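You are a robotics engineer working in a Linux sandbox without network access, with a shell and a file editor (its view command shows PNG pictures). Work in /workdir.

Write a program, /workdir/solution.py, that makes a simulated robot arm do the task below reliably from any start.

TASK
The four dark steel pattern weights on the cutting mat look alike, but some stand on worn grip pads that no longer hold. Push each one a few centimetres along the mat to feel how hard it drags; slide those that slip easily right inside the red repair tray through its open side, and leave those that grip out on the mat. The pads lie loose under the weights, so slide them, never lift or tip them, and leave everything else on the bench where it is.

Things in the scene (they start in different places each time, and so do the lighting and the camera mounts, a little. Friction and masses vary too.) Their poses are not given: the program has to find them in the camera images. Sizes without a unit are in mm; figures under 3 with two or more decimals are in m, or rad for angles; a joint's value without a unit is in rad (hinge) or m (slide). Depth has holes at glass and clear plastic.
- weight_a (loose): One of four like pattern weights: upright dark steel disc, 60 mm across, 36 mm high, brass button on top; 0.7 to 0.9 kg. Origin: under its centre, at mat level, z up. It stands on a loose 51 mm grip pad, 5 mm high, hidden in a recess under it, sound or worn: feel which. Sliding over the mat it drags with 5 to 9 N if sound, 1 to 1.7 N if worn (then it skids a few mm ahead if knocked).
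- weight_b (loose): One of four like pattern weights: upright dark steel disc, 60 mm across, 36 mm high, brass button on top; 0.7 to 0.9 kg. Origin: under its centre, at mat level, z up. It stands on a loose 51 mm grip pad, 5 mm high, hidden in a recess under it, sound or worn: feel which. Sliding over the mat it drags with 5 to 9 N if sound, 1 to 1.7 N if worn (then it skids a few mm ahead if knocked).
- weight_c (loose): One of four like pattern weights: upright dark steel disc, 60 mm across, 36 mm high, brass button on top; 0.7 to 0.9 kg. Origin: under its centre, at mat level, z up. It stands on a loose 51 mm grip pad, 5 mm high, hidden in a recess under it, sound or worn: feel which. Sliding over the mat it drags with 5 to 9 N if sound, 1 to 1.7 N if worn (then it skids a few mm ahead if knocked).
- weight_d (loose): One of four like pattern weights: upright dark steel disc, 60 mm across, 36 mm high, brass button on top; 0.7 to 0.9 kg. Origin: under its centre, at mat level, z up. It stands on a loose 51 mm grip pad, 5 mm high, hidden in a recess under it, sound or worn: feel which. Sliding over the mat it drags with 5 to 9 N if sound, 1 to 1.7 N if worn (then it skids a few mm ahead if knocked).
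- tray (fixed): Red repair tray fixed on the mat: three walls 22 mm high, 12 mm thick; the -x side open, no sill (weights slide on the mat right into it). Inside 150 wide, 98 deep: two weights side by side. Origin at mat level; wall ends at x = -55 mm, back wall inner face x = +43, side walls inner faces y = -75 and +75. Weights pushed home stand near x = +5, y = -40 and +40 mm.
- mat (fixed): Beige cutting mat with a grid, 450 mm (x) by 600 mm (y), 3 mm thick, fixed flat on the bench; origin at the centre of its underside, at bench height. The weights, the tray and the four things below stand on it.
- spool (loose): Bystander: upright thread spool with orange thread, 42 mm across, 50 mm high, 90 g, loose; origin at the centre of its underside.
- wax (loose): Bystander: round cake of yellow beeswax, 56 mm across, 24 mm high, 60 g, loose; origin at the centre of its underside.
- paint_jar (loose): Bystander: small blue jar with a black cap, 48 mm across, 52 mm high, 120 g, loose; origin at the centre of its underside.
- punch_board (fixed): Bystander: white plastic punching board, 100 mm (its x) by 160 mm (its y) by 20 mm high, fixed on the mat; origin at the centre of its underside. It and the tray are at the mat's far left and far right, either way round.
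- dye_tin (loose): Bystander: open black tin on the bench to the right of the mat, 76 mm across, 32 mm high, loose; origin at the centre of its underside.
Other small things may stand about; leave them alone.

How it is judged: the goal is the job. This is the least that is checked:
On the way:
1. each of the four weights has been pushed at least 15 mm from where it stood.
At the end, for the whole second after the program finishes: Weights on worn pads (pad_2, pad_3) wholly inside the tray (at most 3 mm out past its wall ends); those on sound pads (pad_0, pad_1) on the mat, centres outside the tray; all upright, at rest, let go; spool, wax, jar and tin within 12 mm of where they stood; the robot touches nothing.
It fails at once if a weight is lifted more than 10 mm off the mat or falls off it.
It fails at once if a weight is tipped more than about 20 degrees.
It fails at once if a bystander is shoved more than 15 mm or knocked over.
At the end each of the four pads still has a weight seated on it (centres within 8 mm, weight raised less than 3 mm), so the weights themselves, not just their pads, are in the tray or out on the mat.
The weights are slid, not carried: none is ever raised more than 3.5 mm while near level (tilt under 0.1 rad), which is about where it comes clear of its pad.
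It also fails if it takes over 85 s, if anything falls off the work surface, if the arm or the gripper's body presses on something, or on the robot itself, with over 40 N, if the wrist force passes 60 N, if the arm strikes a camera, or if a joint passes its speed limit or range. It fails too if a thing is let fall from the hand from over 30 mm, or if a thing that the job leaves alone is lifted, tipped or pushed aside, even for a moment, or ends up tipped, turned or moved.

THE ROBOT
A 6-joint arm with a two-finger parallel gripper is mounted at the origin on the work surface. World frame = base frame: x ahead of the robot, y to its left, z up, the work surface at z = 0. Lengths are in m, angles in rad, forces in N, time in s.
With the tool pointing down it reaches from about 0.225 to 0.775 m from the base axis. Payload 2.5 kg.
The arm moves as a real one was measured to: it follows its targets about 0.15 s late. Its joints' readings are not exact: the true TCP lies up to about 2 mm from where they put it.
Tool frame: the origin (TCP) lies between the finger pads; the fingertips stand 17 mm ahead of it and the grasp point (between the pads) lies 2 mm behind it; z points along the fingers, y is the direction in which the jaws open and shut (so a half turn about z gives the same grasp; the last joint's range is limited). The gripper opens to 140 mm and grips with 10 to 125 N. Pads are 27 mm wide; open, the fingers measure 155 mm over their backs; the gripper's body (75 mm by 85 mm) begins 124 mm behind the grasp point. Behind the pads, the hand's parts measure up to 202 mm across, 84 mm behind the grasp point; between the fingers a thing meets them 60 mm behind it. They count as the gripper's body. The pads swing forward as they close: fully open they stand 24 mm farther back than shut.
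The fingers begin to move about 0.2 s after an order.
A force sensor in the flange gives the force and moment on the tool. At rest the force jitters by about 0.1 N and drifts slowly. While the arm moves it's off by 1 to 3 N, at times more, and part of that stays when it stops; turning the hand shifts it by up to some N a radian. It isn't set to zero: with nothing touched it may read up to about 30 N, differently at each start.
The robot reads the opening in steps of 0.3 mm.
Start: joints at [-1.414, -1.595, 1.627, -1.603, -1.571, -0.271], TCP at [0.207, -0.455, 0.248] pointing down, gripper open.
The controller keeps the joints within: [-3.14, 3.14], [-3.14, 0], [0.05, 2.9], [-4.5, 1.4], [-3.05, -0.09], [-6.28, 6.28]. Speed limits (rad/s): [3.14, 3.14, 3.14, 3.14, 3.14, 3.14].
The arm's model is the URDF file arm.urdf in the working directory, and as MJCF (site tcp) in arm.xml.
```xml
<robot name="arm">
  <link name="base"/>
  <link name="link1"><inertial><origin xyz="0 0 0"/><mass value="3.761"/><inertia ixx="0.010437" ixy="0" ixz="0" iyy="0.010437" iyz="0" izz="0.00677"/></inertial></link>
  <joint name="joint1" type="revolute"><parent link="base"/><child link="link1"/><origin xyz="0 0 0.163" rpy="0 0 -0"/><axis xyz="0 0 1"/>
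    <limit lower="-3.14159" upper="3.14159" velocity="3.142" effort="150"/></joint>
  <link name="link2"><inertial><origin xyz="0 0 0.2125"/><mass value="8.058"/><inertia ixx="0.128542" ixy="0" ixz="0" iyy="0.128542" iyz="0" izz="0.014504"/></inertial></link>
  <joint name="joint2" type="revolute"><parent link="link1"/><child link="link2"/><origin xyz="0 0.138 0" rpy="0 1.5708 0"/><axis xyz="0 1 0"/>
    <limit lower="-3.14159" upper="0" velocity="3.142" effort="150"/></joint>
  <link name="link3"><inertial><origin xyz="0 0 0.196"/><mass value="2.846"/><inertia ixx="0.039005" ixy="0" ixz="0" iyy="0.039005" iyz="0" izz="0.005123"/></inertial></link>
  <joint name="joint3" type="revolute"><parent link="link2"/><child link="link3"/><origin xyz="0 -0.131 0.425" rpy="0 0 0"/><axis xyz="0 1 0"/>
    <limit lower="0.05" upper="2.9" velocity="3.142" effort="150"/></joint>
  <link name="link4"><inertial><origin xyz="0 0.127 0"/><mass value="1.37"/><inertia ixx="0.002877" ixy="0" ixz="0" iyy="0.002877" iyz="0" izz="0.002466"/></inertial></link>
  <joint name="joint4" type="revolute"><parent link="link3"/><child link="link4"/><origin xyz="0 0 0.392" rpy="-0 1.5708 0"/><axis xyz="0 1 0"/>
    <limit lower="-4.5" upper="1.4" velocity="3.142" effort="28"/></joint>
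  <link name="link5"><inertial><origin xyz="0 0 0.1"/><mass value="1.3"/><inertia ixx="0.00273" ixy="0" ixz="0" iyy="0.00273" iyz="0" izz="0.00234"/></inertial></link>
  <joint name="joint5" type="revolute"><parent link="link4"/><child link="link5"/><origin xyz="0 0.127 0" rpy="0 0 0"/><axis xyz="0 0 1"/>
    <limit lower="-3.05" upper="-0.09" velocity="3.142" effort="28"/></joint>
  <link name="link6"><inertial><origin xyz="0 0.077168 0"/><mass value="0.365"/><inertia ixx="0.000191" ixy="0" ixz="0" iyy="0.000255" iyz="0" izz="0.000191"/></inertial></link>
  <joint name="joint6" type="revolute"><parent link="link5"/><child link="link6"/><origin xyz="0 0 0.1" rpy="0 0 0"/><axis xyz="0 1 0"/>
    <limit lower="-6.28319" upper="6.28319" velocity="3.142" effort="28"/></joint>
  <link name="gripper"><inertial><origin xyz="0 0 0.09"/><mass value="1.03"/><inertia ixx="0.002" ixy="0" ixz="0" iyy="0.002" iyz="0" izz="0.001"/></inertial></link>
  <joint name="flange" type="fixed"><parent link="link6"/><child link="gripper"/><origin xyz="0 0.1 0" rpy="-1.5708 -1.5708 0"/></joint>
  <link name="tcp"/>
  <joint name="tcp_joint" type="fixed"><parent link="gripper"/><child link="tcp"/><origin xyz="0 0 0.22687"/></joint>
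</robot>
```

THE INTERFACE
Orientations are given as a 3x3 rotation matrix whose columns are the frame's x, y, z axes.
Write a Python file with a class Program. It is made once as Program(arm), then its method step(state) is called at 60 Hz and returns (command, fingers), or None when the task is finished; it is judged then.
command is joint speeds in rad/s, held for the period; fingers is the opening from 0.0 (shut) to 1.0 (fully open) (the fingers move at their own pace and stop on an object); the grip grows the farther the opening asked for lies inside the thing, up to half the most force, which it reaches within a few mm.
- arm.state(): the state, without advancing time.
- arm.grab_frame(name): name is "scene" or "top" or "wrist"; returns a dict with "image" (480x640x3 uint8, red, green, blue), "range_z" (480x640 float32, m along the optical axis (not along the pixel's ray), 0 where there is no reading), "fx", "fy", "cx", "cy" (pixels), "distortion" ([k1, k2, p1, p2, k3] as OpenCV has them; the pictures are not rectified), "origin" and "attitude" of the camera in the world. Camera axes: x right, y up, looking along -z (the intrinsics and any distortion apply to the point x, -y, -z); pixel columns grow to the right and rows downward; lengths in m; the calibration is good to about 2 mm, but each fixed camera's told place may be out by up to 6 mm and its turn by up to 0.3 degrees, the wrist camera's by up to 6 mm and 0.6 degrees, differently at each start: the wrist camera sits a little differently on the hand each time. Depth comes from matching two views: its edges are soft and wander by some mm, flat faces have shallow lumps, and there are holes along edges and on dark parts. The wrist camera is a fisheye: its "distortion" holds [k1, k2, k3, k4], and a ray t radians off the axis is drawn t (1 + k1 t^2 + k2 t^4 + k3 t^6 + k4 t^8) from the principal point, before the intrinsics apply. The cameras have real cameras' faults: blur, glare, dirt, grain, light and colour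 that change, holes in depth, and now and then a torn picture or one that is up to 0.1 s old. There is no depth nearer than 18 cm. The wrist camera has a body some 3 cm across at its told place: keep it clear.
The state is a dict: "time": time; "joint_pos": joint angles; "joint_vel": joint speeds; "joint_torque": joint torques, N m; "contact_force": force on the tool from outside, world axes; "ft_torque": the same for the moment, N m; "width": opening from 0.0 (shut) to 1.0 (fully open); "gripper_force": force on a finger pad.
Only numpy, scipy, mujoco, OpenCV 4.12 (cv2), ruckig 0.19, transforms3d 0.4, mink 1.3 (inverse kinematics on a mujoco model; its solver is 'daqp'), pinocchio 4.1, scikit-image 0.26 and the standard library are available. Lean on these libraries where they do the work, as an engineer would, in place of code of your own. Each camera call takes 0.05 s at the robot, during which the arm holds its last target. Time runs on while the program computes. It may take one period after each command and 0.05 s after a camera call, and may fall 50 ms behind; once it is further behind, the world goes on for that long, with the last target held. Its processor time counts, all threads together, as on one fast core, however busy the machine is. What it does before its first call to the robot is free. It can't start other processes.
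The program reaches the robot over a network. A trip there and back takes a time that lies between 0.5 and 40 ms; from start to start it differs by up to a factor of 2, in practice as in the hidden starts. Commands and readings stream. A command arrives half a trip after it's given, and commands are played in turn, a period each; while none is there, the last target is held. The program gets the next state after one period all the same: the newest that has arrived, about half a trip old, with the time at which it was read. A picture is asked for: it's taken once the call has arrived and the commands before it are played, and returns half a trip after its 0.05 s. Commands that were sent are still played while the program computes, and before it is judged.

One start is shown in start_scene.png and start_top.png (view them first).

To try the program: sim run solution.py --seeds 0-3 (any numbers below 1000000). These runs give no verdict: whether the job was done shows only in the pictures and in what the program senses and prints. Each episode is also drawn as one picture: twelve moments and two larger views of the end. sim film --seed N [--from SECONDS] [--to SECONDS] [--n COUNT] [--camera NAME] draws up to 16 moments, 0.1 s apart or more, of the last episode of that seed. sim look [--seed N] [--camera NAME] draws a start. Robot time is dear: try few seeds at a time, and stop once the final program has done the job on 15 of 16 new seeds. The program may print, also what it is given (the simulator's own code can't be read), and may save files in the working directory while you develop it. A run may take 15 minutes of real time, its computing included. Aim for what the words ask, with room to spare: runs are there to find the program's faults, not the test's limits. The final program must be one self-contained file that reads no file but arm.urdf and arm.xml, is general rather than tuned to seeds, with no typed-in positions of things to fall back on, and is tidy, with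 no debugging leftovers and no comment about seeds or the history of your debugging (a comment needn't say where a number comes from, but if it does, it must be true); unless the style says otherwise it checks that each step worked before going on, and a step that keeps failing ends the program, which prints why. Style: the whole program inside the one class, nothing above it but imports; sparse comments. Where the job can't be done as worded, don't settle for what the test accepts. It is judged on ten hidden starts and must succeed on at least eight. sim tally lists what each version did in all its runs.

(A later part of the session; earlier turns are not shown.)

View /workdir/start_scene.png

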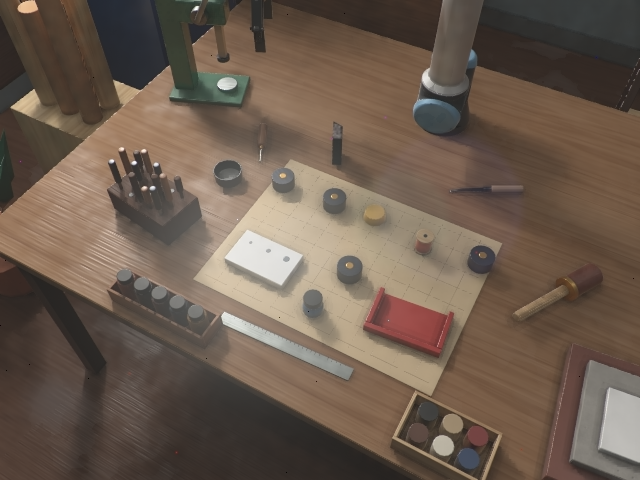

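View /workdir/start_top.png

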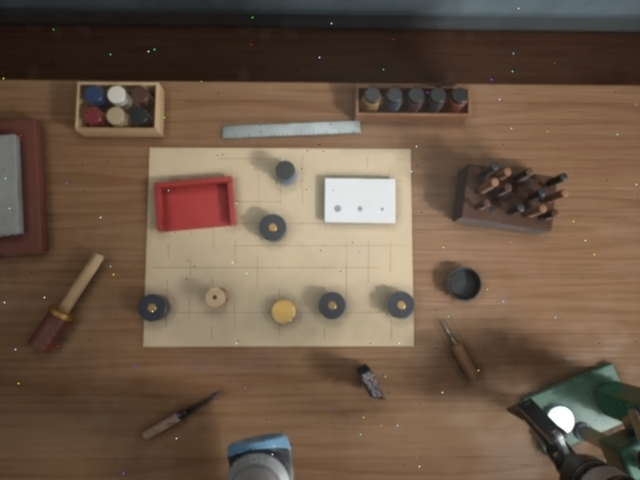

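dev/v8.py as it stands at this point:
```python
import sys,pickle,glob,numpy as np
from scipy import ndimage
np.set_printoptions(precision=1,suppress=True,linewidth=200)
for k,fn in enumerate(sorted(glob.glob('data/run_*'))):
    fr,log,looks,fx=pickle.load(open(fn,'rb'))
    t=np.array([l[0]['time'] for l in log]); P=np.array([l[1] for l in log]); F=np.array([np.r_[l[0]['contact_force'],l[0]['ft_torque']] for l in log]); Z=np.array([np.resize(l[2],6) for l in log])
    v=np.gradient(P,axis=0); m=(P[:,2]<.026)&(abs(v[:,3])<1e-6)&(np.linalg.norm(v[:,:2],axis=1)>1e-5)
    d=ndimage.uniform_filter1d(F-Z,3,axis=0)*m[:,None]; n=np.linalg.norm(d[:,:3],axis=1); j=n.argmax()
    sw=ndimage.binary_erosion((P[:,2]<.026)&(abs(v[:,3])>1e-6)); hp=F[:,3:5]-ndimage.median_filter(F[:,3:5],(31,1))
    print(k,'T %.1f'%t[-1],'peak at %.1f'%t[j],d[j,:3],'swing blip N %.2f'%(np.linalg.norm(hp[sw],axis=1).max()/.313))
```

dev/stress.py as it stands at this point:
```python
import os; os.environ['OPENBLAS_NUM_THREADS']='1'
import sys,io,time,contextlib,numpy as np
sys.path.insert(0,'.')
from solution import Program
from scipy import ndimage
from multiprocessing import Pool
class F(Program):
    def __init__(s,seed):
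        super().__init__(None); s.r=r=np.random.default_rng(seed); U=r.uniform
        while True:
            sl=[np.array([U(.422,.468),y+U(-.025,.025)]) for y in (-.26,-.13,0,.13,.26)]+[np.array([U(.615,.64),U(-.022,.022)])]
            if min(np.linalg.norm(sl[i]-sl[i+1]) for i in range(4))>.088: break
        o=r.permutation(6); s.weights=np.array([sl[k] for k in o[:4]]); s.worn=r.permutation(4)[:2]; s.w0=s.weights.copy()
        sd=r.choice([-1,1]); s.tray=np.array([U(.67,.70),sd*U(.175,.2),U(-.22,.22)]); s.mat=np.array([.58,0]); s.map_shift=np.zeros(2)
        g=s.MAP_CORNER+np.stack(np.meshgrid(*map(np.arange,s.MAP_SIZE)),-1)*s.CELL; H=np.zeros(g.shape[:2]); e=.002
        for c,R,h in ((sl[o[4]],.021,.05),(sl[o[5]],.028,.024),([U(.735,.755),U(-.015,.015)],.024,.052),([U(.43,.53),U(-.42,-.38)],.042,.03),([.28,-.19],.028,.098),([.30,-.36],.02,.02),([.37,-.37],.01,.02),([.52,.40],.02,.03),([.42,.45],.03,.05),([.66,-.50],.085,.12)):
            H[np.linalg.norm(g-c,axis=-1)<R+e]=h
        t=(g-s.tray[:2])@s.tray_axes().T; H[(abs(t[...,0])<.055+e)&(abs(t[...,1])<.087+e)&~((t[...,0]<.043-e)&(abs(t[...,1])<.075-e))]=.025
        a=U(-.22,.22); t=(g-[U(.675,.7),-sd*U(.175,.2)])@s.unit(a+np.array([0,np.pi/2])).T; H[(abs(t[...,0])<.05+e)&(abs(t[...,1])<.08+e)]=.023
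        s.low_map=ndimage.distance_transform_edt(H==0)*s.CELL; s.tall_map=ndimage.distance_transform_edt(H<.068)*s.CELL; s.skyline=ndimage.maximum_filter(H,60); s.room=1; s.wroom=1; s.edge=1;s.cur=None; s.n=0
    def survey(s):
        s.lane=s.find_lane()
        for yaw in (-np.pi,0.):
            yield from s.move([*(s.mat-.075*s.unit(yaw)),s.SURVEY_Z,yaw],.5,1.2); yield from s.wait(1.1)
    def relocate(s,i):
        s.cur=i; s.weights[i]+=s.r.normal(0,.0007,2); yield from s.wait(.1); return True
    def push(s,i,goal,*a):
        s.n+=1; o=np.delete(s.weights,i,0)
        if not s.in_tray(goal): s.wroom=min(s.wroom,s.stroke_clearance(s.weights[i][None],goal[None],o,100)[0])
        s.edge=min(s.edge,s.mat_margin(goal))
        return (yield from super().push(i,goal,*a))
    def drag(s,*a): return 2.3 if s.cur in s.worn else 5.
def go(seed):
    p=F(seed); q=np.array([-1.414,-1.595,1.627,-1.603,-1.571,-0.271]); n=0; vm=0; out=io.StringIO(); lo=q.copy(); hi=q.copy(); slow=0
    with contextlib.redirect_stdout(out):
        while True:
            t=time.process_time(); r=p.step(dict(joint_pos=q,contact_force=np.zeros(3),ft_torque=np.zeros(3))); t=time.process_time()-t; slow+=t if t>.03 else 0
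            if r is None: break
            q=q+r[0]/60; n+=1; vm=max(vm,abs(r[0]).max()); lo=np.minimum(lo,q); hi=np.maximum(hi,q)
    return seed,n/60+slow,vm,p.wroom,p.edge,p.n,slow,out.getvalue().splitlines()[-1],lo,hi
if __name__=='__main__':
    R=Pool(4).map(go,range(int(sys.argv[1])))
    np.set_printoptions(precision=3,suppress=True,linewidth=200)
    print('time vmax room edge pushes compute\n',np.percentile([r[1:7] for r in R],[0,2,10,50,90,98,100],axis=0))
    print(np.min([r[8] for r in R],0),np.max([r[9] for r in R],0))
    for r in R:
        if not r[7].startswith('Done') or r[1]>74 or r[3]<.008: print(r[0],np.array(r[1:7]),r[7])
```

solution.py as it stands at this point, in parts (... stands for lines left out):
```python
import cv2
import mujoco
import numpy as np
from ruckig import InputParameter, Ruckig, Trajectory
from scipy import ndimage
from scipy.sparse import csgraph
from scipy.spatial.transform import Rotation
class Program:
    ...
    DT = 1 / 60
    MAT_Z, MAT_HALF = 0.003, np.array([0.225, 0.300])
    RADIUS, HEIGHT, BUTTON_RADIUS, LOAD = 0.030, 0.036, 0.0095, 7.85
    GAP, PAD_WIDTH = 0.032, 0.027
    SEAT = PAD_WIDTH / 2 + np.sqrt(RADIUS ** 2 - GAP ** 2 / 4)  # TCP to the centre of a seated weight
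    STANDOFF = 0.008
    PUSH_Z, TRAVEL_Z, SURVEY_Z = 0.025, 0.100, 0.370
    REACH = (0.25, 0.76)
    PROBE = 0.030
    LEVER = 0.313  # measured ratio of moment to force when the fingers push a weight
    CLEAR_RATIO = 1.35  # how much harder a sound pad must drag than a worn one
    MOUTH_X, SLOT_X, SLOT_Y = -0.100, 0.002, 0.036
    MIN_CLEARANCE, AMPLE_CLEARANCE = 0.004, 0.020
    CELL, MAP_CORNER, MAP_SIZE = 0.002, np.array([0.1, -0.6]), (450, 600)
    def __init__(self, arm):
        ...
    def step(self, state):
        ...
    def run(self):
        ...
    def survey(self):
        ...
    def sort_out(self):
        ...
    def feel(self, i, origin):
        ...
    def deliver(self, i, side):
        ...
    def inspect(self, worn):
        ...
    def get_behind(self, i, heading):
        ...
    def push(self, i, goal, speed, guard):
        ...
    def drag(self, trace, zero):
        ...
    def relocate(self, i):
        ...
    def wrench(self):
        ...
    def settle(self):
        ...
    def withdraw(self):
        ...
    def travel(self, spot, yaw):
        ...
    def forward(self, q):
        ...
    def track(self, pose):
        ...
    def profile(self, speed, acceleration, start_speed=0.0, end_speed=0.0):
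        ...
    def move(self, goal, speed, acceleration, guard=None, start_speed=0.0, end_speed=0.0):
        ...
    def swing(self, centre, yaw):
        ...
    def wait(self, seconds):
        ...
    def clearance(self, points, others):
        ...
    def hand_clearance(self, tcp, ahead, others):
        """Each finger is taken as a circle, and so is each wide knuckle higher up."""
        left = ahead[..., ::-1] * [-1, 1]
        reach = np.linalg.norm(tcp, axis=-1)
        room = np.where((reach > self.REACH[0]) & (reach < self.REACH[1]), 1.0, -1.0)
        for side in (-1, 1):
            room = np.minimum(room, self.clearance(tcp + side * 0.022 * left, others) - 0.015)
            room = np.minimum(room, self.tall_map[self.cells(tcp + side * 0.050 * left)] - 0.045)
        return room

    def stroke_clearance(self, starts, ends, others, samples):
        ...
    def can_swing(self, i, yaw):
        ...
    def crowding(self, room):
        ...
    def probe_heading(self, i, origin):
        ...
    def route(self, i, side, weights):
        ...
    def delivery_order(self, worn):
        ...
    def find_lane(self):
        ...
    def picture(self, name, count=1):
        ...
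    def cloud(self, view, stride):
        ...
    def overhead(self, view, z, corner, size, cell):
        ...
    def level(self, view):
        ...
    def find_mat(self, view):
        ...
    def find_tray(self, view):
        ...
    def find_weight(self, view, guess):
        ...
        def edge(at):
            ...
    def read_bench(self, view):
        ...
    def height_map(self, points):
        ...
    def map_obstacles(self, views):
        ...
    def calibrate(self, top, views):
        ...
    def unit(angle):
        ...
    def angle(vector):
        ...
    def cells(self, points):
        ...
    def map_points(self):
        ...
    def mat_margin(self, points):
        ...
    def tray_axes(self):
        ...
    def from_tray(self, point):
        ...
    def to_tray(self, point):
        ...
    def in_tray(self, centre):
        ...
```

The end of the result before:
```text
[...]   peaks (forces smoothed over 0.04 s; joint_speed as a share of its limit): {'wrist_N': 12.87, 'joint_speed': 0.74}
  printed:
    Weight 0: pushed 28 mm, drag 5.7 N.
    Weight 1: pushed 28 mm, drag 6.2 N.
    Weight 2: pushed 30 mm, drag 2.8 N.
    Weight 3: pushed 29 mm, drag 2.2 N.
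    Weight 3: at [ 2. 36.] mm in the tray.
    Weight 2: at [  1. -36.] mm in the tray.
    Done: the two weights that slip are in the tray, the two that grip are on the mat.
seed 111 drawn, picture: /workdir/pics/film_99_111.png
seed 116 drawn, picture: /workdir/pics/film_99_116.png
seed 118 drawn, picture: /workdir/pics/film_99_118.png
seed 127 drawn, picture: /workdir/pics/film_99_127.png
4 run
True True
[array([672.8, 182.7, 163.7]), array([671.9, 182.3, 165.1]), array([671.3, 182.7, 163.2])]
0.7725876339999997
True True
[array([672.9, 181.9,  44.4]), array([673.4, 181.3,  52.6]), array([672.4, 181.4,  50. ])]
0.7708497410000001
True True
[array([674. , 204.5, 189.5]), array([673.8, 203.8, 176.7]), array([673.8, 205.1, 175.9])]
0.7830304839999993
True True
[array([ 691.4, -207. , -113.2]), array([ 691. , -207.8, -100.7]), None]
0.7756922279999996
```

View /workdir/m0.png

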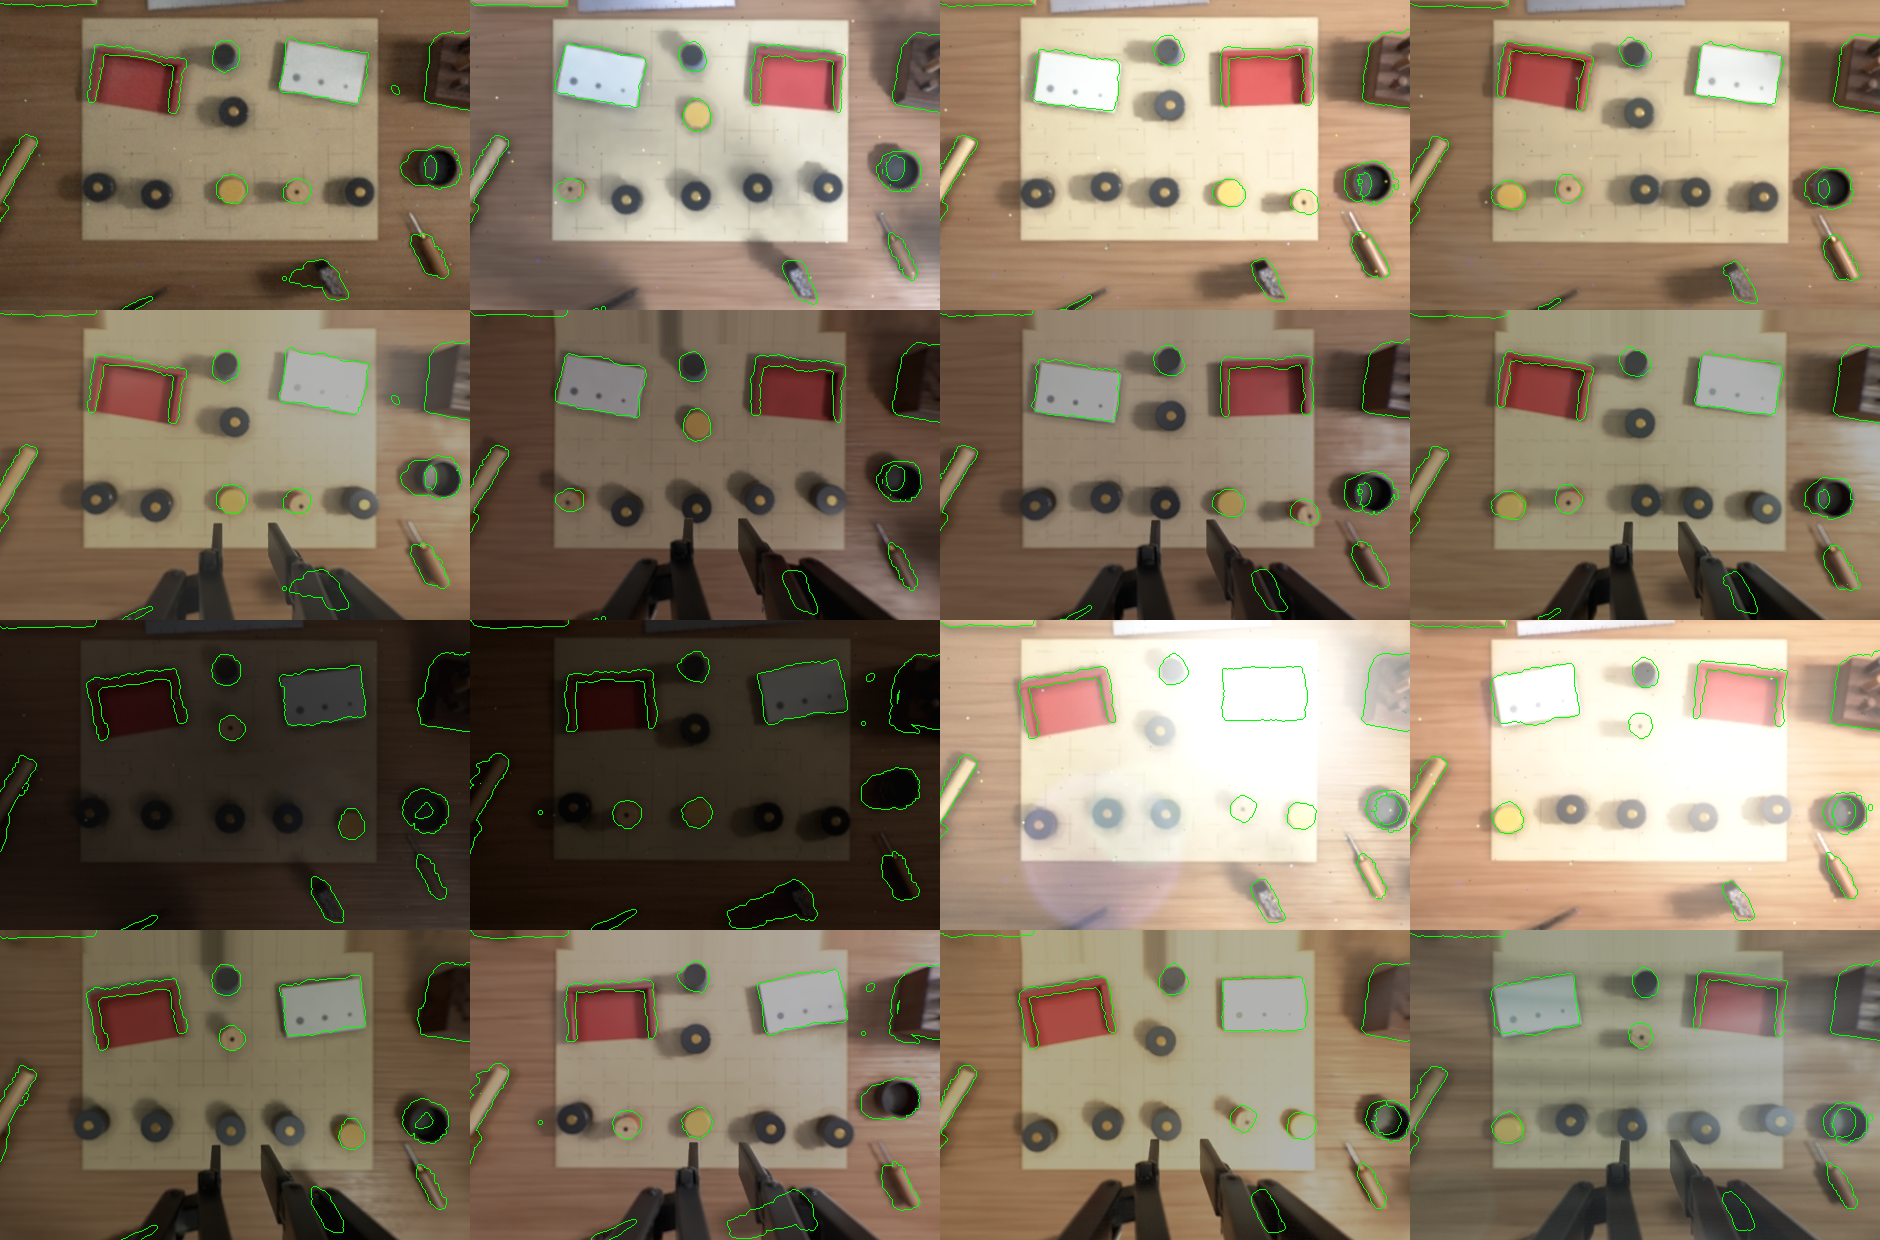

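```bash
cd /workdir; python - <<'E'
s=open('solution.py').read()
a='''            room = np.minimum(room, self.clearance(tcp + side * 0.022 * left, others) - 0.015)
'''
assert a in s
s=s.replace(a,'''            finger = tcp + side * 0.022 * left
            room = np.minimum(room, self.clearance(finger, others) - 0.015)
            room = np.minimum(room, self.mat_margin(finger) + 0.04)  # thin tools beside the mat may go unseen
''')
open('solution.py','w').write(s)
E
sed -i 's/sd\*U(.175,.2)/sd*U(.175,.21)/g; s/U(.67,.70)/U(.665,.70)/' dev/stress.py; python dev/stress.py 400; python dev/v8.py | tail -4; awk 'length>125' solution.py; cat solution.py
```

```text
time vmax room edge pushes compute
 [[47.867  2.365  0.003  0.027  8.     1.081]
 [50.818  2.365  0.012  0.029  8.     1.169]
 [52.244  2.365  0.014  0.031  8.     1.292]
 [57.579  2.365  0.018  0.045  9.     1.558]
 [62.884  2.365  0.021  0.063 10.     2.235]
 [65.329  2.422  0.023  0.072 10.     2.388]
 [69.115  2.469  0.04   0.083 11.     2.546]]
[-1.414 -1.905  0.751 -2.217 -1.571 -4.41 ] [ 0.406 -0.96   2.405 -1.184 -1.571  3.943]
52 [58.751  2.365  0.007  0.032  9.     1.168] Done: the two weights that slip are in the tray, the two that grip are on the mat.
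332 [55.838  2.365  0.003  0.054  9.     1.455] Done: the two weights that slip are in the tray, the two that grip are on the mat.
4 T 48.7 peak at 9.1 [-2.7 11.7  8.5] swing blip N 0.11
5 T 55.0 peak at 20.3 [-3.4 -7.3  1.4] swing blip N 0.14
6 T 55.2 peak at 24.9 [ 1.5  6.9 -0.4] swing blip N 0.13
7 T 55.5 peak at 32.7 [-3.4  4.   3.5] swing blip N 0.13
import cv2
import mujoco
import numpy as np
from ruckig import InputParameter, Ruckig, Trajectory
from scipy import ndimage
from scipy.sparse import csgraph
from scipy.spatial.transform import Rotation


class Program:
    """Pushes each weight with the edges of two half-open fingers, which centre it like a V-block."""

    DT = 1 / 60
    MAT_Z, MAT_HALF = 0.003, np.array([0.225, 0.300])
    RADIUS, HEIGHT, BUTTON_RADIUS, LOAD = 0.030, 0.036, 0.0095, 7.85
    GAP, PAD_WIDTH = 0.032, 0.027
    SEAT = PAD_WIDTH / 2 + np.sqrt(RADIUS ** 2 - GAP ** 2 / 4)  # TCP to the centre of a seated weight
    STANDOFF = 0.008
    PUSH_Z, TRAVEL_Z, SURVEY_Z = 0.025, 0.100, 0.370
    REACH = (0.25, 0.76)
    PROBE = 0.030
    LEVER = 0.313  # measured ratio of moment to force when the fingers push a weight
    CLEAR_RATIO = 1.35  # how much harder a sound pad must drag than a worn one
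    MOUTH_X, SLOT_X, SLOT_Y = -0.100, 0.002, 0.036
    MIN_CLEARANCE, AMPLE_CLEARANCE = 0.004, 0.020
    CELL, MAP_CORNER, MAP_SIZE = 0.002, np.array([0.1, -0.6]), (450, 600)

    def __init__(self, arm):
        cv2.setNumThreads(1)
        self.arm = arm
        self.model = mujoco.MjModel.from_xml_path("arm.xml")
        self.data = mujoco.MjData(self.model)
        self.site = self.model.site("tcp").id
        self.fixes = {}
        self.script = self.run()

    def step(self, state):
        self.state = state
        speeds = next(self.script, None)
        return None if speeds is None else (speeds, self.GAP / 0.140)

    # The job

    def run(self):
        self.q = np.array(self.state["joint_pos"])
        position, attitude = self.forward(self.q)
        self.pose = np.r_[position, np.arctan2(attitude[1, 0], attitude[0, 0])]
        try:
            yield from self.survey()
            worn = yield from self.sort_out()
            for i, side in self.delivery_order(worn):
                yield from self.deliver(i, side)
            yield from self.inspect(worn)
            print("Done: the two weights that slip are in the tray, the two that grip are on the mat.")
        except RuntimeError as problem:
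            print(f"Stopped: {problem}.")
            yield from self.withdraw()
        yield from self.wait(0.2)

    def survey(self):
        for _ in range(3):
            top = self.picture("top", 3)
            if self.read_bench(top):
                break
            yield from self.wait(0.3)
        else:
            raise RuntimeError("cannot find four weights on the mat")
        for _ in range(2):
            views = []
            for yaw in (-np.pi, 0.0):
                spot = self.mat - 0.075 * self.unit(yaw)
                yield from self.move([*spot, self.SURVEY_Z, yaw], 0.5, 1.2)
                yield from self.wait(0.35)
                views.append(self.picture("wrist", 3))
            if self.calibrate(top, views):
                break
        else:
            raise RuntimeError("the wrist camera and the top camera disagree")
        trays = [tray for tray in map(self.find_tray, [top, *views]) if tray is not None]
        if not trays:
            raise RuntimeError("cannot find the tray")
        self.tray = np.median(trays, axis=0)
        self.map_obstacles(views)

    def sort_out(self):
        """Feels all four weights and returns the two that drag clearly less than the others."""
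        origins, drags = self.weights.copy(), [[] for _ in self.weights]
        todo = np.argsort(self.weights[:, 1])
        for _ in range(3):
            for i in todo:
                drags[i].append((yield from self.feel(i, origins[i])))
            means = np.array([np.mean(values) for values in drags])
            order = np.argsort(means)
            if means[order[2]] > self.CLEAR_RATIO * means[order[1]]:
                return list(order[:2])
            todo = order[1:3]
        raise RuntimeError("no clear difference between weights that slip and weights that grip")

    def feel(self, i, origin):
        """Pushes weight i a few centimetres and returns its drag."""
        for _ in range(3):
            yield from self.get_behind(i, self.probe_heading(i, origin))
            start = self.weights[i].copy()
            drag = yield from self.push(i, start + self.PROBE * self.unit(self.pose[3]), 0.035, 25.0)
            moved = np.linalg.norm(self.weights[i] - start)
            if drag is not None and moved > 0.7 * self.PROBE:
                print(f"Weight {i}: pushed {moved * 1000:.0f} mm, drag {drag:.1f} N.")
                return drag
        raise RuntimeError(f"cannot slide weight {i}")

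    def deliver(self, i, side):
        slot = self.from_tray([self.SLOT_X, side * self.SLOT_Y])
        for _ in range(8):
            x, y = self.to_tray(self.weights[i])
            if self.in_tray(self.weights[i]) and x > -0.012:
                return
            if self.MOUTH_X - 0.025 < x < self.SLOT_X and abs(y - side * self.SLOT_Y) < 0.008:
                goal, speed = slot, 0.07
            else:
                route = self.route(i, side, self.weights)[1]
                if route is None:
                    raise RuntimeError(f"no clear way to the tray for weight {i}")
                goal, speed = route[1], 0.13
            yield from self.get_behind(i, self.angle(goal - self.weights[i]))
            yield from self.push(i, goal, speed, 12.0)
        raise RuntimeError(f"weight {i} does not get into the tray")

    def inspect(self, worn):
        yield from self.withdraw()
        yield from self.travel(self.from_tray([-0.06, 0]), self.pose[3])
        for i in worn:
            if not (yield from self.relocate(i)):
                raise RuntimeError(f"cannot see weight {i} in the tray")
            if not self.in_tray(self.weights[i]):
                raise RuntimeError(f"weight {i} is not wholly inside the tray")
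            print(f"Weight {i}: at {np.rint(self.to_tray(self.weights[i]) * 1000)} mm in the tray.")

    # Pushing

    def get_behind(self, i, heading):
        yaw = self.pose[3] + (heading - self.pose[3] + np.pi) % (2 * np.pi) - np.pi
        if abs(yaw) > 1.3 * np.pi:
            yaw -= np.sign(yaw) * 2 * np.pi
        if self.pose[2] < self.PUSH_Z + 0.001 and self.can_swing(i, yaw):
            yield from self.swing(self.weights[i], yaw)
        else:
            for _ in range(2):
                behind = self.weights[i] - (self.SEAT + self.STANDOFF) * self.unit(yaw)
                yield from self.withdraw()
                yield from self.travel(behind, yaw)
                self.zero = self.wrench()
                if (yield from self.move([*behind, self.PUSH_Z, yaw], 0.15, 0.6, guard=12.0)):
                    break
                yield from self.withdraw()
                yield from self.settle()
                yield from self.relocate(i)
            else:
                raise RuntimeError(f"cannot get the fingers down behind weight {i}")
        yield from self.settle()
        yield from self.relocate(i)

    def push(self, i, goal, speed, guard):
        """Seats weight i, slides it to goal, backs off and looks. Returns the drag, or None if the push failed."""
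        ahead, before = self.unit(self.pose[3]), self.zero
        seated = np.r_[self.weights[i] - (self.SEAT - 0.003) * ahead, self.pose[2:]]
        end = np.r_[goal - self.SEAT * ahead, self.pose[2:]]
        trace = yield from self.move(seated, 0.035, 0.3, guard, end_speed=0.035)
        if trace:
            trace = yield from self.move(end, speed, 0.3, guard, start_speed=0.035)
        if trace:
            self.weights[i] = goal
            yield from self.wait(0.1)
            yield from self.move(end - np.r_[self.STANDOFF * ahead, 0, 0], 0.1, 0.6)
        else:
            self.weights[i] = self.pose[:2] + (self.SEAT + self.STANDOFF) * ahead
        yield from self.settle()
        seen = yield from self.relocate(i)
        drag = self.drag(trace, (before + self.zero) / 2) if trace else None
        if not seen and drag is None:
            raise RuntimeError(f"can neither see nor feel weight {i}")
        return drag

    def drag(self, trace, zero):
        """Sliding force near the end of a push, or None if nothing was felt."""
        sliding = [wrench for left, wrench in trace if 0.002 < left < 0.7 * self.PROBE]
        if not sliding:
            return None
        wrench = np.mean(sliding, axis=0) - zero
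        # The moment is far less noisy than the force. The fingers also press on the weight or relieve it.
        force = (wrench[3:5] @ self.unit(self.pose[3] + np.pi / 2) + wrench[2] * self.PAD_WIDTH / 2) / self.LEVER
        return force / np.clip(1 + wrench[2] / self.LOAD, 0.6, 2.0) if force > 0.4 else None

    def relocate(self, i):
        for _ in range(3):
            centre = self.find_weight(self.picture("wrist"), self.weights[i])
            if centre is not None:
                self.weights[i] = centre
                return True
            yield from self.wait(0.05)
        return False

    def wrench(self):
        return np.r_[self.state["contact_force"], self.state["ft_torque"]]

    def settle(self):
        """Waits for the arm to catch up and takes the force sensor's zero."""
        yield from self.wait(0.2)
        readings = []
        for _ in range(8):
            readings.append(self.wrench())
            yield np.zeros(6)
        self.zero = np.mean(readings, axis=0)

    def withdraw(self):
        if self.pose[2] < self.TRAVEL_Z - 0.001:
            yield from self.move([*self.pose[:2], self.TRAVEL_Z, self.pose[3]], 0.3, 1.2)

    def travel(self, spot, yaw):
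        """Goes over everything on the way to hover above spot."""
        z = max(self.TRAVEL_Z, self.skyline[self.cells(np.linspace(self.pose[:2], spot, 40))].max() + 0.04)
        if self.pose[2] < z - 0.001:
            yield from self.move([*self.pose[:2], z, self.pose[3]], 0.3, 1.2)
        yield from self.move([*spot, z, yaw], 0.5, 1.2)
        yield from self.wait(0.3)

    # Motion

    def forward(self, q):
        self.data.qpos[:] = q
        mujoco.mj_kinematics(self.model, self.data)
        mujoco.mj_comPos(self.model, self.data)
        return self.data.site_xpos[self.site].copy(), self.data.site_xmat[self.site].reshape(3, 3).copy()

    def track(self, pose):
        """Joint speeds that take the target to pose (x, y, z, yaw; tool down) in one period."""
        c, s = self.unit(pose[3])
        wanted = np.array([[c, s, 0], [s, -c, 0], [0, 0, -1]])
        q, jacobian = self.q, np.zeros((6, 6))
        for _ in range(2):
            position, attitude = self.forward(q)
            mujoco.mj_jacSite(self.model, self.data, jacobian[:3], jacobian[3:], self.site)
            turn = Rotation.from_matrix(wanted @ attitude.T).as_rotvec()
            q = q + np.linalg.solve(jacobian, np.r_[pose[:3] - position, turn])
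        speeds = (q - self.q) / self.DT
        if np.abs(speeds).max() > 2.9:
            raise RuntimeError("a move would need too high a joint speed")
        self.q, self.pose = q, pose
        return speeds

    def profile(self, speed, acceleration, start_speed=0.0, end_speed=0.0):
        """Jerk-limited progress from 0 to 1, one value per period."""
        request, trajectory = InputParameter(1), Trajectory(1)
        request.current_position, request.target_position = [0.0], [1.0]
        request.current_velocity, request.target_velocity = [min(start_speed, speed)], [min(end_speed, speed)]
        request.max_velocity, request.max_acceleration, request.max_jerk = [speed], [acceleration], [12 * acceleration]
        Ruckig(1).calculate(request, trajectory)
        count = int(np.ceil(trajectory.duration / self.DT))
        return [trajectory.at_time(t)[0][0] for t in np.linspace(0, trajectory.duration, count + 1)[1:]]

    def move(self, goal, speed, acceleration, guard=None, start_speed=0.0, end_speed=0.0):
        """Straight move. Returns (distance left, wrench) pairs, or backs off and returns None if the force passes guard."""
        start = self.pose
        span = np.asarray(goal) - start
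        length, turn = max(np.linalg.norm(span[:3]), 1e-4), max(abs(span[3]), 1e-4)
        sweep = abs(self.angle(goal) - self.angle(start))
        progress = self.profile(min(speed / length, 2.2 / (turn + sweep)), min(acceleration / length, 7.0 / turn),
                                start_speed / length, end_speed / length)
        trace, strained = [], 0
        for u in progress:
            yield self.track(start + u * span)
            left, wrench = np.linalg.norm(goal[:3] - self.forward(self.state["joint_pos"])[0]), self.wrench()
            trace.append((left, wrench))
            strained = strained + 1 if guard and np.linalg.norm((wrench - self.zero)[:3]) > guard else 0
            if strained > 2:
                yield from self.move(start + max(1 - (left + self.STANDOFF) / length, 0) * span, 0.3, 3.0)
                return None
        return trace

    def swing(self, centre, yaw):
        """Carries the fingers round a weight without lifting them."""
        start, distance = self.pose, self.SEAT + self.STANDOFF
        offset = centre - distance * self.unit(start[3]) - start[:2]
        turn = max(abs(yaw - start[3]), 0.05)
        for u in self.profile(1.8 / turn, 6.0 / turn):
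            now = start[3] + u * (yaw - start[3])
            yield self.track(np.r_[centre - distance * self.unit(now) - (1 - u) * offset, start[2], now])

    def wait(self, seconds):
        for _ in range(round(seconds / self.DT)):
            yield np.zeros(6)

    # Planning

    def clearance(self, points, others):
        """Distance from points to the nearest bystander, wall or other weight."""
        distance = self.low_map[self.cells(points)]
        for centre in others:
            distance = np.minimum(distance, np.linalg.norm(points - centre, axis=-1) - self.RADIUS)
        return distance

    def hand_clearance(self, tcp, ahead, others):
        """Each finger is taken as a circle, and so is each wide knuckle higher up."""
        left = ahead[..., ::-1] * [-1, 1]
        reach = np.linalg.norm(tcp, axis=-1)
< truncated lines 320-360 >
...f.RADIUS) / 2)
        cost += 4 * self.crowding((np.abs(ends[:, 0] - self.lane) - 2 * self.RADIUS) / 1.5)
        cost += 0.1 * np.abs(headings - self.pose[3]) + 2 * self.crowding(margin - 0.025)
        choices, weights = [], self.weights.copy()
        while usable.any() and len(choices) < 3:
            k = np.argmin(np.where(usable, cost, np.inf))
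            weights[i] = ends[k]
            choices.append((cost[k] + 0.2 * min(self.route(i, 1, weights)[0], 100), headings[k]))
            usable &= np.cos(headings - headings[k]) < 0.8
        return min(choices)[1]

    def route(self, i, side, weights):
        """Cheapest chain of straight pushes to the mouth of the tray: (cost, corners or None)."""
        others = np.delete(weights, i, axis=0)
        mouths = [self.from_tray([self.MOUTH_X - back, side * self.SLOT_Y]) for back in (0.0, 0.015)]
        grid = self.mat + np.mgrid[-0.175:0.08:0.025, -0.25:0.26:0.025].reshape(2, -1).T
        grid = grid[self.clearance(grid, others) > self.RADIUS + 0.010]
        nodes = np.vstack([weights[i], mouths, grid])
        a, b = np.nonzero(np.linalg.norm(nodes[:, None] - nodes, axis=-1) > 0.03)
        keep = (a == 0) | (b < 3) | (np.abs(nodes[a, 0] - self.lane) < 0.04) & (np.abs(nodes[b, 0] - self.lane) < 0.04)
        a, b = a[keep], b[keep]
        room = self.stroke_clearance(nodes[a], nodes[b], others, 32)
        cost = 3.0 + np.linalg.norm(nodes[a] - nodes[b], axis=1) / 0.13 + 20 * self.crowding(room)
        graph = np.zeros((len(nodes), len(nodes)))
        graph[a, b] = np.where(room > self.MIN_CLEARANCE, cost, 0)
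        total, previous = csgraph.dijkstra(graph, indices=0, return_predecessors=True)
        ahead = self.unit(self.tray[2])
        room = self.hand_clearance(nodes[1:3] - (self.SEAT + self.STANDOFF) * ahead, ahead, others)
        total[1:3] += np.where(room > self.MIN_CLEARANCE, 20 * self.crowding(room), np.inf)
        node = 1 + np.argmin(total[1:3])
        if np.isinf(total[node]):
            return np.inf, None
        chain = [node]
        while chain[0] != 0:
            chain.insert(0, previous[chain[0]])
        return total[node], nodes[chain]

    def delivery_order(self, worn):
        """Which weight goes first, and to which side of the tray."""
        plans = []
        for order in (worn, worn[::-1]):
            for sides in ((1, -1), (-1, 1)):
                weights, total = self.weights.copy(), 0.0
                for i, side in zip(order, sides):
                    total += self.route(i, side, weights)[0]
                    weights[i] = self.from_tray([self.SLOT_X, side * self.SLOT_Y])
                plans.append((total, list(zip(order, sides))))
        return min(plans)[1]

    def find_lane(self):
        """The x at which the way across the mat is widest."""
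        xs = np.arange(self.mat[0] - 0.15, self.tray[0] + self.MOUTH_X, 0.003)
        ys = self.mat[1] + np.arange(-0.26, 0.26, 0.01)
        points = np.stack(np.meshgrid(xs, ys, indexing="ij"), axis=-1)
        return xs[np.argmax(self.clearance(points, self.weights).min(axis=1))]

    # Perception

    def picture(self, name, count=1):
        """Median of count frames, with the camera's pose (OpenCV axes) corrected as far as it is known."""
        frames = [self.arm.grab_frame(name) for _ in range(count)]
        last = frames[-1]
        depths = np.sort([f["range_z"] for f in frames], axis=0)
        view = {
            "image": np.sort([f["image"] for f in frames], axis=0)[count // 2],
            "depth": np.where(depths[count // 2] > 0, depths[count // 2], depths[-1]),
            "K": np.array([[last["fx"], 0, last["cx"]], [0, last["fy"], last["cy"]], [0, 0, 1]]),
            "distortion": np.array(last["distortion"], float),
            "lens": cv2.fisheye if name == "wrist" else cv2,
            "told": (np.array(last["attitude"]) * [1, -1, -1], np.array(last["origin"])),
        }
        attitude, origin = view["told"]
        turn, shift = self.fixes.get(name, (np.eye(3), np.zeros(3)))
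        view["R"], view["origin"] = attitude @ turn, origin + attitude @ shift
        return view

    def cloud(self, view, stride):
        rows, columns = np.mgrid[0:480:stride, 0:640:stride]
        depth = view["depth"][rows, columns]
        pixels = np.stack([columns, rows], axis=-1)[depth > 0].astype(float)
        rays = view["lens"].undistortPoints(pixels[:, None], view["K"], view["distortion"])[:, 0]
        return (np.c_[rays, np.ones(len(rays))] * depth[depth > 0, None]) @ view["R"].T + view["origin"]

    def overhead(self, view, z, corner, size, cell):
        """The picture laid on the level plane at height z: columns along x, rows along y."""
        to_ray = view["R"].T @ np.c_[[cell, 0, 0], [0, cell, 0], np.r_[corner, z] - view["origin"]]
        maps = view["lens"].initUndistortRectifyMap(view["K"], view["distortion"], np.linalg.inv(to_ray),
                                                    np.eye(3), size, cv2.CV_32FC1)
        return cv2.remap(view["image"], *maps, cv2.INTER_LINEAR, borderMode=cv2.BORDER_REPLICATE).astype(np.float32) + 4

    def level(self, view):
        """Tilts and shifts the camera so that the mat is level and at its height."""
        points = self.cloud(view, 4)
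        points = points[(self.mat_margin(points[:, :2]) > 0.015) & (np.abs(points[:, 2]) < 0.03)]
        if len(points) < 200:
            raise RuntimeError("too little depth on the mat")
        basis = np.c_[points[:, :2] - view["origin"][:2], np.ones(len(points))]
        plane = np.array([0, 0, np.median(points[:, 2])])
        for band in (0.010, 0.005, 0.003, 0.003):
            near = np.abs(basis @ plane - points[:, 2]) < band
            plane = np.linalg.lstsq(basis[near], points[near, 2], rcond=None)[0]
        view["R"] = Rotation.from_rotvec([-plane[1], plane[0], 0]).as_matrix() @ view["R"]
        view["origin"] = view["origin"] + [0, 0, self.MAT_Z - plane[2]]

    def find_mat(self, view):
        """Centre of the mat-sized rectangle that is brighter inside than outside along all four sides."""
        green = self.overhead(view, self.MAT_Z, self.MAP_CORNER, self.MAP_SIZE, self.CELL)[..., 1]
        bright = np.log(cv2.medianBlur(green, 5))
        reach = np.rint(self.MAT_HALF / self.CELL).astype(int)[::-1]
        sides = []
        for axis in (0, 1):
            rise = np.tanh(ndimage.gaussian_filter1d(bright, 2, axis=axis, order=1) / 0.05)
            rise = ndimage.uniform_filter1d(rise, 2 * reach[1 - axis], axis=1 - axis, mode="constant")
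            sides += [np.roll(rise, reach[axis], axis), np.roll(-rise, -reach[axis], axis)]
        score = np.mean(sides, axis=0) + np.min(sides, axis=0)
        return self.MAP_CORNER + np.array(cv2.minMaxLoc(score)[3]) * self.CELL

    def find_tray(self, view):
        """Centre and yaw of the red rectangle on the mat, or None."""
        cell, corner = 0.001, self.mat - self.MAT_HALF
        size = tuple(np.rint(2 * self.MAT_HALF / cell).astype(int))
        colour = cv2.medianBlur(self.overhead(view, self.MAT_Z + 0.011, corner, size, cell), 5)
        redness = np.log(colour[..., 0] / colour[..., 1])
        ground, red = np.percentile(redness[10:-10, 10:-10], [50, 97.5])
        tray, least = None, 0.012
        for share in (0.3, 0.4, 0.55, 0.7):
            mask = (redness > ground + share * (red - ground)).astype(np.uint8)
            mask = cv2.morphologyEx(mask, cv2.MORPH_OPEN, np.ones((21, 21), np.uint8), borderValue=0)
            for contour in cv2.findContours(mask, cv2.RETR_EXTERNAL, cv2.CHAIN_APPROX_NONE)[0]:
                centre, sides, degrees = cv2.minAreaRect(contour)
                misfit = np.abs(np.sort(sides) * cell - [0.113, 0.178]).max()
                if misfit < least:
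                    tray, least = np.r_[corner + np.array(centre) * cell, np.radians((degrees + 45) % 90 - 45)], misfit
        return tray

    def find_weight(self, view, guess):
        """Matches the brass button and the outline (top rim on the far side, bottom rim on the near side), or None."""
        cell, half, search = 0.0005, 68, 40
        offsets = np.stack(np.meshgrid(*[np.arange(-half, half + 1) * cell] * 2), axis=-1)
        radius = np.linalg.norm(offsets, axis=-1)

        def edge(at):
            ring = np.sign(radius - at) * (np.abs(radius - at) < 0.0035) / np.maximum(radius, cell)
            return ring / ring[ring > 0].sum()

        rim, button = edge(self.RADIUS), -0.5 * edge(self.BUTTON_RADIUS)
        near_side = offsets @ (view["origin"][:2] - guess) > self.RADIUS * radius
        size = 2 * (half + search) + 1
        score = 0
        for z, template in ((self.HEIGHT, rim * ~near_side + button), (0.0015, rim * near_side)):
            colour = self.overhead(view, self.MAT_Z + z, guess - (half + search) * cell, (size, size), cell)
            warmth = colour[..., 0] - 0.7 * colour[..., 2]
            low, high = np.percentile(warmth, [10, 65])
            warmth = np.clip((warmth - low) / max(high - low, 6), 0, 1).astype(np.float32)
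            score = score + cv2.matchTemplate(warmth, template.astype(np.float32), cv2.TM_CCORR)
        _, best, _, peak = cv2.minMaxLoc(score)
        if best < 0.27 or np.abs(np.array(peak) - search).max() >= search:
            return None
        return guess + (np.array(peak) - search) * cell

    def read_bench(self, view):
        """Finds the mat, the weights and all that is in the way in the top view."""
        self.map_shift = np.zeros(2)
        self.mat = self.find_mat(view)
        self.level(view)
        self.mat = self.find_mat(view)
        height = self.height_map(self.cloud(view, 1))
        nearest = ndimage.distance_transform_edt(np.isinf(height), return_distances=False, return_indices=True)
        height = cv2.medianBlur(height[tuple(nearest)], 3)
        grid = self.map_points()

        labels, count = ndimage.label((height > self.MAT_Z + 0.018) & (self.mat_margin(grid) > -0.03))
        shaped, matched = [], []
        for label in range(1, count + 1):
            blob = labels == label
            across = 2 * self.CELL * np.sqrt(blob.sum() / np.pi)
            if 0.048 < across < 0.075 and abs(np.percentile(height[blob], 70) - self.MAT_Z - self.HEIGHT) < 0.006:
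                shaped.append(grid[blob].mean(axis=0))
                centre = self.find_weight(view, shaped[-1])
                if centre is not None:
                    shaped[-1] = centre
                    matched.append(centre)
        self.weights = np.array(shaped if len(shaped) == 4 else matched)

        # Thin dark things such as the tin hardly show in the top camera's depth.
        green = self.overhead(view, 0.02, self.MAP_CORNER, self.MAP_SIZE, self.CELL)[..., 1].clip(0, 255).astype(np.uint8)
        dark = cv2.medianBlur(green, 5) < 0.5 * cv2.medianBlur(green, 81)
        self.solid = (height > self.MAT_Z + 0.009) | dark & (self.mat_margin(grid) < -0.02)
        self.tall_map = ndimage.distance_transform_edt(height < 0.068) * self.CELL
        self.skyline = ndimage.maximum_filter(height, size=round(0.12 / self.CELL))
        return len(self.weights) == 4

    def height_map(self, points):
        height = np.full(self.MAP_SIZE[::-1], -np.inf, np.float32)
        points = points[points[:, 2] < 0.2]
        np.maximum.at(height, self.cells(points[:, :2]), points[:, 2])
        return height

    def map_obstacles(self, views):
        """Adds what the wrist camera saw beside the mat, and takes the weights out of the map."""
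        grid = self.map_points()
        from_weights = np.linalg.norm(grid[:, :, None] - self.weights, axis=-1).min(axis=-1) - self.RADIUS
        beside = (self.mat_margin(grid) < 0) & (from_weights > 0.025)
        solid = self.solid & (from_weights > 0.016)
        for view in views:
            solid |= beside & (cv2.dilate(self.height_map(self.cloud(view, 2)), np.ones((2, 2))) > 0.010)
        self.low_map = ndimage.distance_transform_edt(~ndimage.binary_opening(solid, np.ones((3, 3)))) * self.CELL
        self.lane = self.find_lane()

    def calibrate(self, top, views):
        """The wrist camera's mounting error turns with the hand and the top camera's does not: solve for both."""
        rows, errors = [], []
        for view, sign in zip(views, (-1, 1)):
            self.level(view)
            seen = [(self.find_weight(view, centre), centre) for centre in self.weights]
            seen = [(found, centre) for found, centre in seen if found is not None]
            if len(seen) < 2:
                return False
            for found, centre in seen:
                x, y = found - view["origin"][:2]
                rows += [[1, 0, -sign, 0, y], [0, 1, 0, -sign, -x]]
                errors += list(found - centre)
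        rows, errors = np.array(rows), np.array(errors)
        good = np.ones(len(errors), bool)
        while True:
            fit = np.linalg.lstsq(rows[good], errors[good], rcond=None)[0]
            residual = np.abs(rows @ fit - errors) * good
            if residual.max() < 0.003:
                break
            good[np.argmax(residual)] = False
            if good.mean() < 0.75:
                return False
        self.map_shift = fit[:2]
        self.mat, self.weights = self.mat + fit[:2], self.weights + fit[:2]
        top["origin"] = top["origin"] + [*fit[:2], 0]
        turns, shifts = [], []
        for view, sign in zip(views, (-1, 1)):
            view["R"] = Rotation.from_rotvec([0, 0, fit[4]]).as_matrix() @ view["R"]
            view["origin"] = view["origin"] + [*(sign * fit[2:4]), 0]
            attitude, origin = view["told"]
            turns.append(attitude.T @ view["R"])
            shifts.append(attitude.T @ (view["origin"] - origin))
        self.fixes["wrist"] = (Rotation.from_matrix(turns).mean().as_matrix(), np.mean(shifts, axis=0))
        return True

    # Geometry

    @staticmethod
    def unit(angle):
        return np.stack([np.cos(angle), np.sin(angle)], axis=-1)

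    @staticmethod
    def angle(vector):
        return np.arctan2(vector[1], vector[0])

    def cells(self, points):
        cells = np.rint((points - self.MAP_CORNER - self.map_shift) / self.CELL).astype(int)
        cells = np.clip(cells, 0, np.array(self.MAP_SIZE) - 1)
        return cells[..., 1], cells[..., 0]

    def map_points(self):
        return self.MAP_CORNER + self.map_shift + np.stack(np.meshgrid(*map(np.arange, self.MAP_SIZE)), axis=-1) * self.CELL

    def mat_margin(self, points):
        return (self.MAT_HALF - np.abs(points - self.mat)).min(axis=-1)

    def tray_axes(self):
        return self.unit(self.tray[2] + np.array([0, np.pi / 2]))

    def from_tray(self, point):
        return self.tray[:2] + point @ self.tray_axes()

    def to_tray(self, point):
        return self.tray_axes() @ (point - self.tray[:2])

    def in_tray(self, centre):
        x, y = self.to_tray(centre)
        return -0.055 + self.RADIUS < x < 0.043 and abs(y) < 0.075
```

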